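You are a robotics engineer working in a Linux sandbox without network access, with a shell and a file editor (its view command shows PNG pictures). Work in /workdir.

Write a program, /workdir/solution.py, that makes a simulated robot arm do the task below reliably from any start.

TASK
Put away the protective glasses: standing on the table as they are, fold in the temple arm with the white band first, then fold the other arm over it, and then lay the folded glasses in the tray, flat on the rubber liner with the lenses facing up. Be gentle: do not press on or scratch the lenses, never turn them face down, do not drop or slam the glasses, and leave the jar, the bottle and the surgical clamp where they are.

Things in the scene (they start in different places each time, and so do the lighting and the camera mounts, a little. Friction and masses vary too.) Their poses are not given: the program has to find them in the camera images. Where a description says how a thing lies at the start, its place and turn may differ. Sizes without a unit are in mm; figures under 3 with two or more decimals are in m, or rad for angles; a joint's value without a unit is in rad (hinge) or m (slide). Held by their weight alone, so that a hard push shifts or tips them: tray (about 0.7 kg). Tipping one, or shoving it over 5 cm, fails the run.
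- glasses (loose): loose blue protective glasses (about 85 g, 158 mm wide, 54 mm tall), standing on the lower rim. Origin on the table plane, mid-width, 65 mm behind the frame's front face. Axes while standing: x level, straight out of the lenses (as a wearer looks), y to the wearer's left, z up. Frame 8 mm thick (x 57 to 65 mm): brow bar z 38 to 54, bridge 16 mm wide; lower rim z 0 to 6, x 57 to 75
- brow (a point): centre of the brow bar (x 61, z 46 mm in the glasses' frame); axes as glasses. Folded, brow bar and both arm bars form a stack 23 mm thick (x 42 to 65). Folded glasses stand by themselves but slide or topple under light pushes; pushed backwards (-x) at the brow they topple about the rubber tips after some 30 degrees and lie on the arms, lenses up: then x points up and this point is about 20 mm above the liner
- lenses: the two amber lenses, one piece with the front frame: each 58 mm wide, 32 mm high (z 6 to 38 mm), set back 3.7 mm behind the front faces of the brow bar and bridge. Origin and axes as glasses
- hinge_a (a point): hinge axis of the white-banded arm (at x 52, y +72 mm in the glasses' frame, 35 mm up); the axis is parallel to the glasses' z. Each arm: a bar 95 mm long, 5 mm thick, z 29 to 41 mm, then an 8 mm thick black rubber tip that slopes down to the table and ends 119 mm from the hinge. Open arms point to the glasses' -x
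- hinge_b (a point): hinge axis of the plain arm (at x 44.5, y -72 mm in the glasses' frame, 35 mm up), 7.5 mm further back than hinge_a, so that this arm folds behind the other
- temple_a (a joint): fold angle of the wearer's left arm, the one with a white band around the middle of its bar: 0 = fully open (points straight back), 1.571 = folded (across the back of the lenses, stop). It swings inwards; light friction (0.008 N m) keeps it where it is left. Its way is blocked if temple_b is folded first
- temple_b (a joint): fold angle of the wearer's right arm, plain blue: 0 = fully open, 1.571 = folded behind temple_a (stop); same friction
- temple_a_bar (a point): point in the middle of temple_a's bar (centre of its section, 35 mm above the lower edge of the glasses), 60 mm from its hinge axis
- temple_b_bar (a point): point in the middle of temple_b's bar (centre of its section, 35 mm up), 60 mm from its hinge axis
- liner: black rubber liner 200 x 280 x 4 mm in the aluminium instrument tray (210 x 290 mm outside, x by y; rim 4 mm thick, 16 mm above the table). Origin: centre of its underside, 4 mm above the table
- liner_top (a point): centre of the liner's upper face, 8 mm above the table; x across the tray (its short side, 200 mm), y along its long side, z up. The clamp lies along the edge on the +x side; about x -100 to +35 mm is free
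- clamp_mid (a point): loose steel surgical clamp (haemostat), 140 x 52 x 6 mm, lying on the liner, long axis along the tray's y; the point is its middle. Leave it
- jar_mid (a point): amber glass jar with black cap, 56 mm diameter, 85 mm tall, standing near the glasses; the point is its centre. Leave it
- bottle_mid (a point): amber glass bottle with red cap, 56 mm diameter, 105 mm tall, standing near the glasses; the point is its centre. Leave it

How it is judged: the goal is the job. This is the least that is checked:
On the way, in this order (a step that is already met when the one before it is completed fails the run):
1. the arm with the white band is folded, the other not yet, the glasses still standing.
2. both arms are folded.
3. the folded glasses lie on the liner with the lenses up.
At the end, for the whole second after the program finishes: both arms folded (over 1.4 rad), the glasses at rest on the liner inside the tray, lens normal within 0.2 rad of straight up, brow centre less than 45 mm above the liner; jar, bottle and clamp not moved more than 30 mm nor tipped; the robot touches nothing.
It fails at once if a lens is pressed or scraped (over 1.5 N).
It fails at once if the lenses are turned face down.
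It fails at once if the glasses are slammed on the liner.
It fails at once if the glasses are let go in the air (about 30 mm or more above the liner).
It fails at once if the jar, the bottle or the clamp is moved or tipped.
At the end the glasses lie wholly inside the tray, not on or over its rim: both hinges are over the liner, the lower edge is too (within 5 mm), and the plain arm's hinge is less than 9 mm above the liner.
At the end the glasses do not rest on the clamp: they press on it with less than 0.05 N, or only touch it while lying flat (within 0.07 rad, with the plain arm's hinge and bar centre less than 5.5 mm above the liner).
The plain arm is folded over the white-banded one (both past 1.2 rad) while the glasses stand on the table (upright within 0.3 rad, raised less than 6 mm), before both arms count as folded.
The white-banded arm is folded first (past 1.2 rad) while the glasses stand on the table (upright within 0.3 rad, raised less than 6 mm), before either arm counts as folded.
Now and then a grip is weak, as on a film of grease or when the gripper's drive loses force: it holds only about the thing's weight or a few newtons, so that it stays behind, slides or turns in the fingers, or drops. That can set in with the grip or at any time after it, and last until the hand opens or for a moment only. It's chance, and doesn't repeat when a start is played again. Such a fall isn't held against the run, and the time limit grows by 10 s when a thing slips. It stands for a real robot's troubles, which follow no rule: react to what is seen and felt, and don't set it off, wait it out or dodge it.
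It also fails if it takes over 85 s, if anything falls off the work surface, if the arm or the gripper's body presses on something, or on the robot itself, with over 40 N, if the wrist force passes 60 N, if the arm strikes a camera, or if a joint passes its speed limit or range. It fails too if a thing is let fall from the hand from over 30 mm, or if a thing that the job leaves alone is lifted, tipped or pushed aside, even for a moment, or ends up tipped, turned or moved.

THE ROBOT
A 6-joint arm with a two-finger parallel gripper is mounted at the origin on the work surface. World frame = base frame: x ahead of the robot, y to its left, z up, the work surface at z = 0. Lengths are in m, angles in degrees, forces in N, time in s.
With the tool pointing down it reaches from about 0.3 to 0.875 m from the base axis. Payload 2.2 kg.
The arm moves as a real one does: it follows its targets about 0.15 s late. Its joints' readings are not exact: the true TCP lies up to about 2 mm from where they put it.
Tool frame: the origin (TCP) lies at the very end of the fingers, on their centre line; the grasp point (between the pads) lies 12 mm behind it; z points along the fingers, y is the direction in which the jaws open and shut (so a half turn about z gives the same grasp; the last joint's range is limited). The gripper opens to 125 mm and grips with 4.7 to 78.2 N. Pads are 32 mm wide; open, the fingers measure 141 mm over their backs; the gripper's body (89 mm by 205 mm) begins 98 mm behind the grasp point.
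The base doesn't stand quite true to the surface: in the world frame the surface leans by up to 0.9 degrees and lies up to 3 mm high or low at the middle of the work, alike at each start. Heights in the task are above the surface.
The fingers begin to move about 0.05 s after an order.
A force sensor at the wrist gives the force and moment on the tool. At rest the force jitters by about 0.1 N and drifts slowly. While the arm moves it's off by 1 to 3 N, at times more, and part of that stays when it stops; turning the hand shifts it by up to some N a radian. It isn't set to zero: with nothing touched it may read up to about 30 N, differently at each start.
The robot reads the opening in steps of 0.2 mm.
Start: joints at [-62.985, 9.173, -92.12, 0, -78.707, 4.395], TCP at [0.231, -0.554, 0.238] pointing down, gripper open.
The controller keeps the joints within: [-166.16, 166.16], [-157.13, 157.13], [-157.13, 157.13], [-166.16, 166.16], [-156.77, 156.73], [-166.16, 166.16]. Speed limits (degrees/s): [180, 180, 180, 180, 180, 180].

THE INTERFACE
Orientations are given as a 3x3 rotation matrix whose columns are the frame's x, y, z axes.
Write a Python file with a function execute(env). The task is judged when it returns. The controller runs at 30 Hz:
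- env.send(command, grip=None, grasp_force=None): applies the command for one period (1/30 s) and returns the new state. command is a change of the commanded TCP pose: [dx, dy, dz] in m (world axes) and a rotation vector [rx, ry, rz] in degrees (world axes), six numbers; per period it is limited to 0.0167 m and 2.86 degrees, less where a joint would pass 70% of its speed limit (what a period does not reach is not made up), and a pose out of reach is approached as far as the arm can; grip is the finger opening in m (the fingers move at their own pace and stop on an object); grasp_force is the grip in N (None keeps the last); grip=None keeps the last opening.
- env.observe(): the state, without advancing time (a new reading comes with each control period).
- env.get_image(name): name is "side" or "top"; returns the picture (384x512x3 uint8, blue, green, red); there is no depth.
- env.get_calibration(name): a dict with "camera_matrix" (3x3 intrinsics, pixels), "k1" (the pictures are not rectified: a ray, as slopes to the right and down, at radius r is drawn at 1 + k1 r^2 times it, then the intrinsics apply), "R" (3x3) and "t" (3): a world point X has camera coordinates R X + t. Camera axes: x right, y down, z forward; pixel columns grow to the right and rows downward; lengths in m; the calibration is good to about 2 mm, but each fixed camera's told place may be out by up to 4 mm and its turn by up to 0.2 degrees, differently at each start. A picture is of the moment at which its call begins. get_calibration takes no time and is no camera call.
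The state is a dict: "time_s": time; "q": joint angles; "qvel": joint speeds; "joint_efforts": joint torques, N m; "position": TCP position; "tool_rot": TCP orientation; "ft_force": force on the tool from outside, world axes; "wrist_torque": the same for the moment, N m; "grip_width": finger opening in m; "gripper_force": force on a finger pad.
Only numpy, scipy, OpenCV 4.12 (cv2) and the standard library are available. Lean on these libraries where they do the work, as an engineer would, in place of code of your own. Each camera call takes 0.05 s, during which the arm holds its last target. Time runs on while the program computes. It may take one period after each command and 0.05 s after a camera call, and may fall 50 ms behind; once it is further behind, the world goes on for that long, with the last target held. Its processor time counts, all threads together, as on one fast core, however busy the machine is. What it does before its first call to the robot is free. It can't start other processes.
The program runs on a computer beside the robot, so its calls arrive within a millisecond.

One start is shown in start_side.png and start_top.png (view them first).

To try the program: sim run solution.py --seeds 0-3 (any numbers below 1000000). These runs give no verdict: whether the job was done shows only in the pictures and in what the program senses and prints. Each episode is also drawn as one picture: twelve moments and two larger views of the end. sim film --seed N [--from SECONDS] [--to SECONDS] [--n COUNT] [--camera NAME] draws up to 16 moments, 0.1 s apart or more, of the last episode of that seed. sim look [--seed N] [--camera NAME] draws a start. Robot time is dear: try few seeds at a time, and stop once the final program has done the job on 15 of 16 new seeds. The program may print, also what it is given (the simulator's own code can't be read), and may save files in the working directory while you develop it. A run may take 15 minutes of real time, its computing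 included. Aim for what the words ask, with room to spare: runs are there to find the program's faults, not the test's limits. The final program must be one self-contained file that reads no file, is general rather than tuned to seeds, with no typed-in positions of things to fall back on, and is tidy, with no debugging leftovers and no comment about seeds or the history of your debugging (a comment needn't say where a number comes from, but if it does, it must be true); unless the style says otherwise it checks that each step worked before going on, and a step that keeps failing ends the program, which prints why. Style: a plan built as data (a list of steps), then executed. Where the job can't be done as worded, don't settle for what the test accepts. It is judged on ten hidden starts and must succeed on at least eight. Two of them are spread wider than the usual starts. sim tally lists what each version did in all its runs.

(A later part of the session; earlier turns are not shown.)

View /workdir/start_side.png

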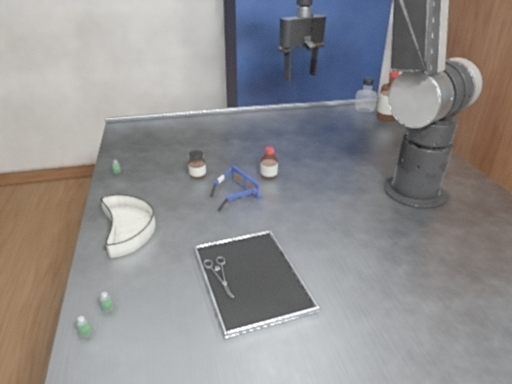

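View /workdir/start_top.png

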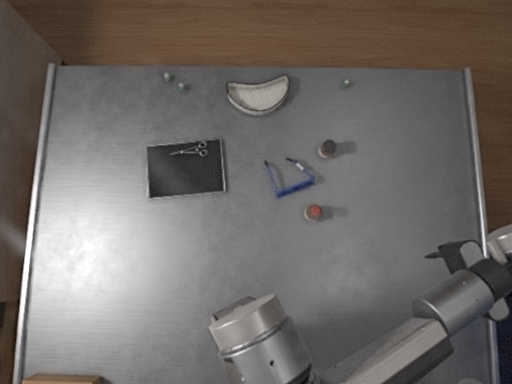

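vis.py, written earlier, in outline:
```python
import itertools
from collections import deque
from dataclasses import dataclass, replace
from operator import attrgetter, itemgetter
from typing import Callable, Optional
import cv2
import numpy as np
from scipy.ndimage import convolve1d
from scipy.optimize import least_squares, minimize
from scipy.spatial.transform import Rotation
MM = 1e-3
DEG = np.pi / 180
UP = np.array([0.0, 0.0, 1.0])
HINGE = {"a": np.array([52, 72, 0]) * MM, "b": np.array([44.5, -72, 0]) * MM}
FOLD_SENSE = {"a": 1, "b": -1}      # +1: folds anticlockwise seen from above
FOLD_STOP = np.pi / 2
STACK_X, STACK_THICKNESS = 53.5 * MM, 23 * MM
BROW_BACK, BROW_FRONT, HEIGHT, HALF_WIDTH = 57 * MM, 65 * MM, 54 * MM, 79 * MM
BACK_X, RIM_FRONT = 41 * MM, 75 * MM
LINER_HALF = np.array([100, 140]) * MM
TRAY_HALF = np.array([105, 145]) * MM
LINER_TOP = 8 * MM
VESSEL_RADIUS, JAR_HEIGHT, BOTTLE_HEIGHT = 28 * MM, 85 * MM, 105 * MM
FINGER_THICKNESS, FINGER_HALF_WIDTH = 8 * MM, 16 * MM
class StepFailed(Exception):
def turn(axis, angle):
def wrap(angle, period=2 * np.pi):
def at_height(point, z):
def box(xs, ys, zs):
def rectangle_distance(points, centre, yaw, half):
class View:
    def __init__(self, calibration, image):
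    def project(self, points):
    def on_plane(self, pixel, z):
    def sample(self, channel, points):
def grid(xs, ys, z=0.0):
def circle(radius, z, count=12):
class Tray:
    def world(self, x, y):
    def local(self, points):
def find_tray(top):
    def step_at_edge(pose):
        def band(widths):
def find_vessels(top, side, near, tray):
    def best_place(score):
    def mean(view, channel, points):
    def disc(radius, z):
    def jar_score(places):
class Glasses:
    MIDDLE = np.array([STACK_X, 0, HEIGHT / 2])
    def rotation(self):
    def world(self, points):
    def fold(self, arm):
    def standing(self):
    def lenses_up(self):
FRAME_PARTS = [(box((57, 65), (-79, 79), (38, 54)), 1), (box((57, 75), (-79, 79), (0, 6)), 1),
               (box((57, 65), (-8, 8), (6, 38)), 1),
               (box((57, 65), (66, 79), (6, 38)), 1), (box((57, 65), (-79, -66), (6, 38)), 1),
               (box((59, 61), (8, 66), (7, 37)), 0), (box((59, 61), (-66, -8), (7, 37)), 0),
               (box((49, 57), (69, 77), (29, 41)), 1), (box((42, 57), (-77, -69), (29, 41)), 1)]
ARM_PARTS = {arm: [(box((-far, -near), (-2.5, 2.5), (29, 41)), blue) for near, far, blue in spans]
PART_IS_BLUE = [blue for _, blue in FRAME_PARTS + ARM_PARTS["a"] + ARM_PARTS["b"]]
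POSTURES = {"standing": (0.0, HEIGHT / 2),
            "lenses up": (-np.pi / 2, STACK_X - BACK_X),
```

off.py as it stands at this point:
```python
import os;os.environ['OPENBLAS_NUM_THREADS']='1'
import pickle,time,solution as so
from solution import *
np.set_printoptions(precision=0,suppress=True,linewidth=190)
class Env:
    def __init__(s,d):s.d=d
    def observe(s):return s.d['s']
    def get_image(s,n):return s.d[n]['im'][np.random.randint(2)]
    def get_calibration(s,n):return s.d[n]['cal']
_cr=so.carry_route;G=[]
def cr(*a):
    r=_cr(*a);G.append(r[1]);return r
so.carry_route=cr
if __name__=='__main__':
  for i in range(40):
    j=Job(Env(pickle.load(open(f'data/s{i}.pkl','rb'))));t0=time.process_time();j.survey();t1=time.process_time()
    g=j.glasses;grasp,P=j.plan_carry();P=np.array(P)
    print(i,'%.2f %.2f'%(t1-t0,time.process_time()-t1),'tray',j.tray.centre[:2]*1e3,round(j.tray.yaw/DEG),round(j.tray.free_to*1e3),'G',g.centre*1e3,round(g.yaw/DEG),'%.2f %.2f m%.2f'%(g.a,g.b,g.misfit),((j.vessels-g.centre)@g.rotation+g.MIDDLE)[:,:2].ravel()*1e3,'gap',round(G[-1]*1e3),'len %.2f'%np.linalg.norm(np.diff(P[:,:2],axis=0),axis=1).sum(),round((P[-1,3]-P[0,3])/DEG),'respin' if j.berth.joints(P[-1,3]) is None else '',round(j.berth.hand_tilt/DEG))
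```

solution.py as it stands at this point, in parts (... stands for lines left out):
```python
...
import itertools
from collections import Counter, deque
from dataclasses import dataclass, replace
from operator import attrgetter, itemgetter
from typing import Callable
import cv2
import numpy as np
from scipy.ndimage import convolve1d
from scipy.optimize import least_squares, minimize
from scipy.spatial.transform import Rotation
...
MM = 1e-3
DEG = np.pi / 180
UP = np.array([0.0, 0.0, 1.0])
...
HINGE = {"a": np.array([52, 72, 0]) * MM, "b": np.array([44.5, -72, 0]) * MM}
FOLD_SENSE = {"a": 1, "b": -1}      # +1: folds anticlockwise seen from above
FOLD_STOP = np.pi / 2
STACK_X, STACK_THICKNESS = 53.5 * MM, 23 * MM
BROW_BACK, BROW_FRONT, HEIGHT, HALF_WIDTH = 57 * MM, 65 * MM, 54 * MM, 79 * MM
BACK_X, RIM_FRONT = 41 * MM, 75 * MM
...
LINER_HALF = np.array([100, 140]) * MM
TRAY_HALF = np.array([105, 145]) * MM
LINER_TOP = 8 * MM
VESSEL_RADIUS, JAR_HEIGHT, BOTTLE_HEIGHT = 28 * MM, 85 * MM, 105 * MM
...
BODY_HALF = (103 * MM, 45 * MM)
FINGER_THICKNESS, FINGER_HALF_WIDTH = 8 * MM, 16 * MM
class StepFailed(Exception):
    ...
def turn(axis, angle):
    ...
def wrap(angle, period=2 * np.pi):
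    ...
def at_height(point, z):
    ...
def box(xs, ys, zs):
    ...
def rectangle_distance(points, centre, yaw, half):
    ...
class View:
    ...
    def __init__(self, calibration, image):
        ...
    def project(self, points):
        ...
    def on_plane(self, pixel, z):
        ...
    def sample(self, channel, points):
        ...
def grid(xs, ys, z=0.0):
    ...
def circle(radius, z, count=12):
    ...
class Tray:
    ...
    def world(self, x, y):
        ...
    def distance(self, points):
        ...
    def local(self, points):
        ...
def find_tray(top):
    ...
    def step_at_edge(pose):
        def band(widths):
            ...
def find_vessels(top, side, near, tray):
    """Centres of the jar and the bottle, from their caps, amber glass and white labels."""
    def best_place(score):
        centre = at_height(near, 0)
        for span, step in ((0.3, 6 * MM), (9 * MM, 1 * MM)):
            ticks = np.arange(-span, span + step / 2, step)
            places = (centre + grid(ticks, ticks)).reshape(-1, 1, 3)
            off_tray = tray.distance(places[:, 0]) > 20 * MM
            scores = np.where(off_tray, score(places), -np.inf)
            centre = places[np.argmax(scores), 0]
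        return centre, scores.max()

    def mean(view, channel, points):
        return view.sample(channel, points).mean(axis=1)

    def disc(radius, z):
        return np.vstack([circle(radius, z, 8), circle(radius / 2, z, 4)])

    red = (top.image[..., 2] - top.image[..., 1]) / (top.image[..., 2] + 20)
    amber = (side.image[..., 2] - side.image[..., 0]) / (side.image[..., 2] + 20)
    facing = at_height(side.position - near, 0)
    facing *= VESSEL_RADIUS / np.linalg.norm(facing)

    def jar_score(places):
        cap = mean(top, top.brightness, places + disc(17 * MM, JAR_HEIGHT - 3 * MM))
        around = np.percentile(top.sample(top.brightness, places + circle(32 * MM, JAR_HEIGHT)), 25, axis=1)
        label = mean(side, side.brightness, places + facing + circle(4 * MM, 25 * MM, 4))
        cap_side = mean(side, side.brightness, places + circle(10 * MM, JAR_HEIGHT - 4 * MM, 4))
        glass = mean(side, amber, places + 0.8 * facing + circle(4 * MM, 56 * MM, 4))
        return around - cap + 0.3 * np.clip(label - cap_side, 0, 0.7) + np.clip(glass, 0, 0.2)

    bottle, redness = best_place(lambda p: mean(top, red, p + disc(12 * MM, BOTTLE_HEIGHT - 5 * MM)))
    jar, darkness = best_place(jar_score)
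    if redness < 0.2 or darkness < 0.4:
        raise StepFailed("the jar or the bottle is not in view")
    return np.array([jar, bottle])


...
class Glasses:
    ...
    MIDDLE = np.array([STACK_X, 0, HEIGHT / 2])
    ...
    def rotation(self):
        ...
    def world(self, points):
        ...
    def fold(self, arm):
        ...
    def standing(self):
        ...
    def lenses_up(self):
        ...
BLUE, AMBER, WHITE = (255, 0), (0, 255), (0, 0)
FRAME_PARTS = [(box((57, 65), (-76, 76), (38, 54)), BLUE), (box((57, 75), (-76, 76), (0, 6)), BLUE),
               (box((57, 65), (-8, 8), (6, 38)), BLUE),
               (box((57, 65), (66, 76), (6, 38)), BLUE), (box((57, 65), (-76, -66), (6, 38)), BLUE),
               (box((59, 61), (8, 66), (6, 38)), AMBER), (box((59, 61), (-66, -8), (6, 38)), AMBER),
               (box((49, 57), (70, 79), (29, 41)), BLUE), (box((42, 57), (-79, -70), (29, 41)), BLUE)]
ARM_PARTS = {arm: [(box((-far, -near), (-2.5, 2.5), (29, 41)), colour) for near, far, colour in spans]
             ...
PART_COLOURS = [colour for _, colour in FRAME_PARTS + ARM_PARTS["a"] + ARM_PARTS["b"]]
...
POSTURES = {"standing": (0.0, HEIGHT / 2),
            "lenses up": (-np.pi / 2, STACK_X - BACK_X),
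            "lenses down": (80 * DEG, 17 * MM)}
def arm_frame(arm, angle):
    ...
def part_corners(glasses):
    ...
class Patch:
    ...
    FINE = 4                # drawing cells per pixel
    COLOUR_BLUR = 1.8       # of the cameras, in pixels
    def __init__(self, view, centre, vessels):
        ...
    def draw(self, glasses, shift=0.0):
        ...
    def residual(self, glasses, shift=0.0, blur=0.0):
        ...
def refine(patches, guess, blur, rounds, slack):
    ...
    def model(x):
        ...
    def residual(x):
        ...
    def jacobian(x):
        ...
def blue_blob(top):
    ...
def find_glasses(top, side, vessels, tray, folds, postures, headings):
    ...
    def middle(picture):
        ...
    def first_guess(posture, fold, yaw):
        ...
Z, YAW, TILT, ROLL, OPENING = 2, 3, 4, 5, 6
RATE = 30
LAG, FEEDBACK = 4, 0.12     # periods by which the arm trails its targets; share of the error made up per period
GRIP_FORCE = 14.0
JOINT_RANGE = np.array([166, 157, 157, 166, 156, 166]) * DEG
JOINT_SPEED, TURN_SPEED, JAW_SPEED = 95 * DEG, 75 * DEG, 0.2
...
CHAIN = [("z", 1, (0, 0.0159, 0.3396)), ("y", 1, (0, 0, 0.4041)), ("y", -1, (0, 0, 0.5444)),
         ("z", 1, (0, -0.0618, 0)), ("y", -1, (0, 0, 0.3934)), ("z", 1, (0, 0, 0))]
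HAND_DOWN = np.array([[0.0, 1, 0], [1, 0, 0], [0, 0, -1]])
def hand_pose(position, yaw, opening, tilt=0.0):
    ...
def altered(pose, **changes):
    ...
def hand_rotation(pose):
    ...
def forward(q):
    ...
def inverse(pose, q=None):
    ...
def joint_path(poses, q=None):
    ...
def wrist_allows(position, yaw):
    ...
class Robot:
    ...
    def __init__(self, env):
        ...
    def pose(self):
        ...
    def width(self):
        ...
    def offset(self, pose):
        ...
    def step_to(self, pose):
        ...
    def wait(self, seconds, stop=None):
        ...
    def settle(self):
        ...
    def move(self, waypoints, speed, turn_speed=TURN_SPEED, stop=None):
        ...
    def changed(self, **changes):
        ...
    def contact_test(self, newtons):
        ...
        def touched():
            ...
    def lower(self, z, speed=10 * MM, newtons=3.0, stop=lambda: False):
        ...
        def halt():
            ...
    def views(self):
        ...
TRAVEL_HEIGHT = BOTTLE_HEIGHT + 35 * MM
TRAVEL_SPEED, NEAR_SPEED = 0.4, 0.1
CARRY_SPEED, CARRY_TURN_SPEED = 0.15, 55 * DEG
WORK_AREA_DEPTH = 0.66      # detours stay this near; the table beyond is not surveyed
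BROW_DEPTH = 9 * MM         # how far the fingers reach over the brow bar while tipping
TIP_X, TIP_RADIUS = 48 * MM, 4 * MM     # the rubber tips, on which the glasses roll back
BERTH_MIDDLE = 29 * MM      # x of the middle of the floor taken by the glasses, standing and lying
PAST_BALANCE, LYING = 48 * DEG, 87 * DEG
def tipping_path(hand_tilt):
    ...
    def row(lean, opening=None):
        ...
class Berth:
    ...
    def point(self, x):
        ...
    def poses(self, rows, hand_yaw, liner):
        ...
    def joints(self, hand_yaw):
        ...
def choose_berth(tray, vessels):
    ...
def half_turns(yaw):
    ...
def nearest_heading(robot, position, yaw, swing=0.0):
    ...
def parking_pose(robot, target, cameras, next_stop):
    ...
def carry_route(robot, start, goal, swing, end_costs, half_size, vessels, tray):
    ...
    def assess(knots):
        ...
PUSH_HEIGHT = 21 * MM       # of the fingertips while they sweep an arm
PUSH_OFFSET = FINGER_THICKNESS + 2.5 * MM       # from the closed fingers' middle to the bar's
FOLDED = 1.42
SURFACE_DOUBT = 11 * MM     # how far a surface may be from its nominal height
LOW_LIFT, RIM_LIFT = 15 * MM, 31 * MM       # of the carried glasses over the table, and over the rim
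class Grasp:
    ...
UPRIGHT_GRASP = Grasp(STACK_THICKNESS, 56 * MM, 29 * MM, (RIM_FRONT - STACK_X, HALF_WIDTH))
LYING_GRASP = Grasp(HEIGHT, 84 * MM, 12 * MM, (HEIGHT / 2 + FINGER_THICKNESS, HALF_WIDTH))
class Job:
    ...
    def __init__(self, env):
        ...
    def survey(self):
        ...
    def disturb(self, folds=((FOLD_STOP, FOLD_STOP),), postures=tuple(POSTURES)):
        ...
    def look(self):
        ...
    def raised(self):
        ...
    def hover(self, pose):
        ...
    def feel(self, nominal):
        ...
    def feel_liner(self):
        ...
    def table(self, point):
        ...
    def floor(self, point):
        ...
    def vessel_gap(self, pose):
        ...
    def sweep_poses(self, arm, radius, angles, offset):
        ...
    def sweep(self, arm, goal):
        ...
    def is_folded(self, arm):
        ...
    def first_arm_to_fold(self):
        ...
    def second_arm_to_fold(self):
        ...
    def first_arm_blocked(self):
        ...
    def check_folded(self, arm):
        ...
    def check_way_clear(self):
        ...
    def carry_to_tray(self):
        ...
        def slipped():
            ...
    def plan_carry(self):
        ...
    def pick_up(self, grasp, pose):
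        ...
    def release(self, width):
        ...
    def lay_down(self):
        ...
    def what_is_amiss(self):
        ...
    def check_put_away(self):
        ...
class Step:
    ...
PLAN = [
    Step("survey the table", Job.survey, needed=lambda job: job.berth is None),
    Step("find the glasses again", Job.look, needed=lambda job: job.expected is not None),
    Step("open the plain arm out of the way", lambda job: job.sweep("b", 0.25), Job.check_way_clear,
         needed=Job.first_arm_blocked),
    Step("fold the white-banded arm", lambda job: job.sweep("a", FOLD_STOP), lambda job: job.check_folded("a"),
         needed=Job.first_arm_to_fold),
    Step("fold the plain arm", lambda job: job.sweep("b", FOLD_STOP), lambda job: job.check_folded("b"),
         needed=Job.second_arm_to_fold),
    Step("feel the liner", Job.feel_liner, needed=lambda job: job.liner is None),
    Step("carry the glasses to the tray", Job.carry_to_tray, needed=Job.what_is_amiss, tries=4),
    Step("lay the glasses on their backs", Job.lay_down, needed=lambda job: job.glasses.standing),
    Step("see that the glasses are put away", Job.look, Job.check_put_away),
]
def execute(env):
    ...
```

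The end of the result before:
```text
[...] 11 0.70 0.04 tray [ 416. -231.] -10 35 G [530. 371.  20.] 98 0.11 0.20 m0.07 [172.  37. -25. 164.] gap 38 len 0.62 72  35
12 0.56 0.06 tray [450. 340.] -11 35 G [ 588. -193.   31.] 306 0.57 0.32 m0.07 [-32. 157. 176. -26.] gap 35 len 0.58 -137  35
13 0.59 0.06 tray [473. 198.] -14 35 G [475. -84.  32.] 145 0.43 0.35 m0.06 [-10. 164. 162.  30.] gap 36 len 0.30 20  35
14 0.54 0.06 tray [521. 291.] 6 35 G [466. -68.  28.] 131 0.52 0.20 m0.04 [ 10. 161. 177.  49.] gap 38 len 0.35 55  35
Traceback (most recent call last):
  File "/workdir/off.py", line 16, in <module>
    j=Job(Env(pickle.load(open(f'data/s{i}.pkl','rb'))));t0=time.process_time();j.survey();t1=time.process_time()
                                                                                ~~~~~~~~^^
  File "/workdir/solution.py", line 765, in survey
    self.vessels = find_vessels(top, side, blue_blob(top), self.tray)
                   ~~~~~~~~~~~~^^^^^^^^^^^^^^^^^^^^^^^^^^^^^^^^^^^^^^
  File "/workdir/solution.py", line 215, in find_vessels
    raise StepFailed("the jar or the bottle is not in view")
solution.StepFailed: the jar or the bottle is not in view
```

```bash
cd /workdir; sed 's/    if redness < 0.2 or darkness < 0.4:/    print("%.2f %.2f"%(redness,darkness),(jar-near)[:2]*1e3,(bottle-near)[:2]*1e3,end=" ");S2(jar_score,jar,near,tray)\n    if 0:/' solution.py > vis.py
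cat >> vis.py <<'E'
def S2(f,jar,near,tray):
    t=np.arange(-.3,.3,.004);P=(at_height(near,0)+grid(t,t)).reshape(-1,1,3);s=f(P)
    s[(np.linalg.norm(P[:,0]-jar,axis=1)<.035)|(tray.distance(P[:,0])<.02)]=-9
    print('second %.2f'%s.max(),(P[s.argmax(),0]-near)[:2]*1e3)
E
cat > tv2.py <<'E'
import pickle
from vis import *
np.set_printoptions(precision=0,suppress=True)
for i in range(40):
    d=pickle.load(open(f'data/s{i}.pkl','rb'));top,side=(View(d[n]['cal'],np.mean(d[n]['im'][:2],0)) for n in('top','side'))
    print(i,end=' ');find_vessels(top,side,blue_blob(top),find_tray(top))
    if i==15:cv2.imwrite('z.png',cv2.resize(np.hstack([top.image,side.image]),None,fx=2,fy=2,interpolation=cv2.INTER_CUBIC))
E
python3 tv2.py
```

View /workdir/z.png

```text
0 0.36 1.01 [145. 128.] [   0. -114.] second 0.44 [ -20. -164.]
1 0.39 0.93 [ -17. -114.] [155.  54.] second 0.46 [156.  48.]
2 0.39 0.96 [-122.  -11.] [  66. -158.] second 0.57 [  60. -160.]
3 0.34 0.86 [ 116. -123.] [-98. -68.] second 0.40 [-116. -144.]
4 0.36 0.83 [121.  18.] [-84. 162.] second 0.45 [-88. 152.]
5 0.35 0.96 [-130. -116.] [-76.  83.] second 0.38 [-64.  40.]
6 0.36 0.86 [ -38. -107.] [146. -80.] second 0.38 [144. -72.]
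7 0.37 0.91 [-136.  119.] [102.  88.] second 0.44 [84. 44.]
8 0.38 1.06 [-201.  -19.] [ 19. 115.] second 0.46 [ 20. 112.]
9 0.34 1.04 [73. 94.] [-162.   60.] second 0.48 [-184.   36.]
10 0.33 0.81 [ -32. -118.] [162.  53.] second 0.38 [44. 16.]
11 0.34 0.84 [-54. 112.] [-152. -100.] second 0.62 [-152. -104.]
12 0.36 1.14 [ 80. 164.] [  58. -111.] second 0.51 [  52. -108.]
13 0.34 0.88 [ -37. -176.] [-103.   32.] second 0.43 [-108.   32.]
14 0.39 0.94 [ -88. -146.] [-114.   54.] second 0.53 [-144.   16.]
15 0.20 0.77 [-57. -86.] [148. -70.] second 0.44 [148. -68.]
16 0.38 0.99 [154. -78.] [-81. -75.] second 0.45 [-84. -76.]
17 0.36 0.84 [149.  85.] [   4. -126.] second 0.42 [ -24. -164.]
18 0.36 0.99 [120.  24.] [-31. 173.] second 0.44 [-28. 176.]
19 0.35 0.95 [  38. -107.] [150.  89.] second 0.49 [132.  44.]
20 0.31 0.87 [ 59. 182.] [ 46. -87.] second 0.42 [ 44. -96.]
21 0.29 0.77 [166. -63.] [-57. -87.] second 0.44 [-64. -92.]
22 0.36 0.92 [105. -30.] [-31. 186.] second 0.36 [-36. 192.]
23 0.34 0.93 [ 94. -69.] [ 56. 167.] second 0.53 [ 52. 160.]
24 0.37 0.84 [-189.   55.] [85. 80.] second 0.47 [72. 32.]
25 0.35 0.73 [160.  41.] [ -26. -109.] second 0.46 [ -24. -108.]
26 0.29 0.89 [ 96. -54.] [-23. 170.] second 0.59 [-28. 160.]
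27 0.37 1.06 [ -24. -162.] [-111.    9.] second 0.40 [-108.    8.]
28 0.37 1.04 [ 127. -145.] [-104.  -30.] second 0.49 [-104.  -36.]
29 0.37 0.96 [-95. -74.] [158. -34.] second 0.40 [148. -36.]
30 0.32 0.74 [ 32. 187.] [ 97. -58.] second 0.46 [ 88. -60.]
31 0.37 0.91 [ 75. -93.] [ 17. 190.] second 0.42 [  56. -140.]
32 0.40 0.84 [  96. -137.] [-119.  -13.] second 0.42 [-124.  -48.]
33 0.37 0.79 [170. -21.] [-50. -98.] second 0.49 [ -56. -124.]
34 0.33 0.67 [-192.   22.] [62. 87.] second 0.35 [60. 88.]
35 0.31 0.83 [ 66. 166.] [ 88. -78.] second 0.45 [ 88. -84.]
36 0.34 0.77 [144. -68.] [-89. -61.] second 0.52 [-92. -64.]
37 0.41 0.80 [ -62. -181.] [-43. 116.] second 0.40 [ -52. -216.]
38 0.32 0.79 [ 62. 163.] [ 65. -88.] second 0.59 [ 68. -88.]
39 0.36 0.99 [ -66. -112.] [175. -49.] second 0.41 [168. -48.]
[ WARN:0@4.020] global loadsave.cpp:1063 imwrite_ Unsupported depth image for selected encoder is fallbacked to CV_8U.
```

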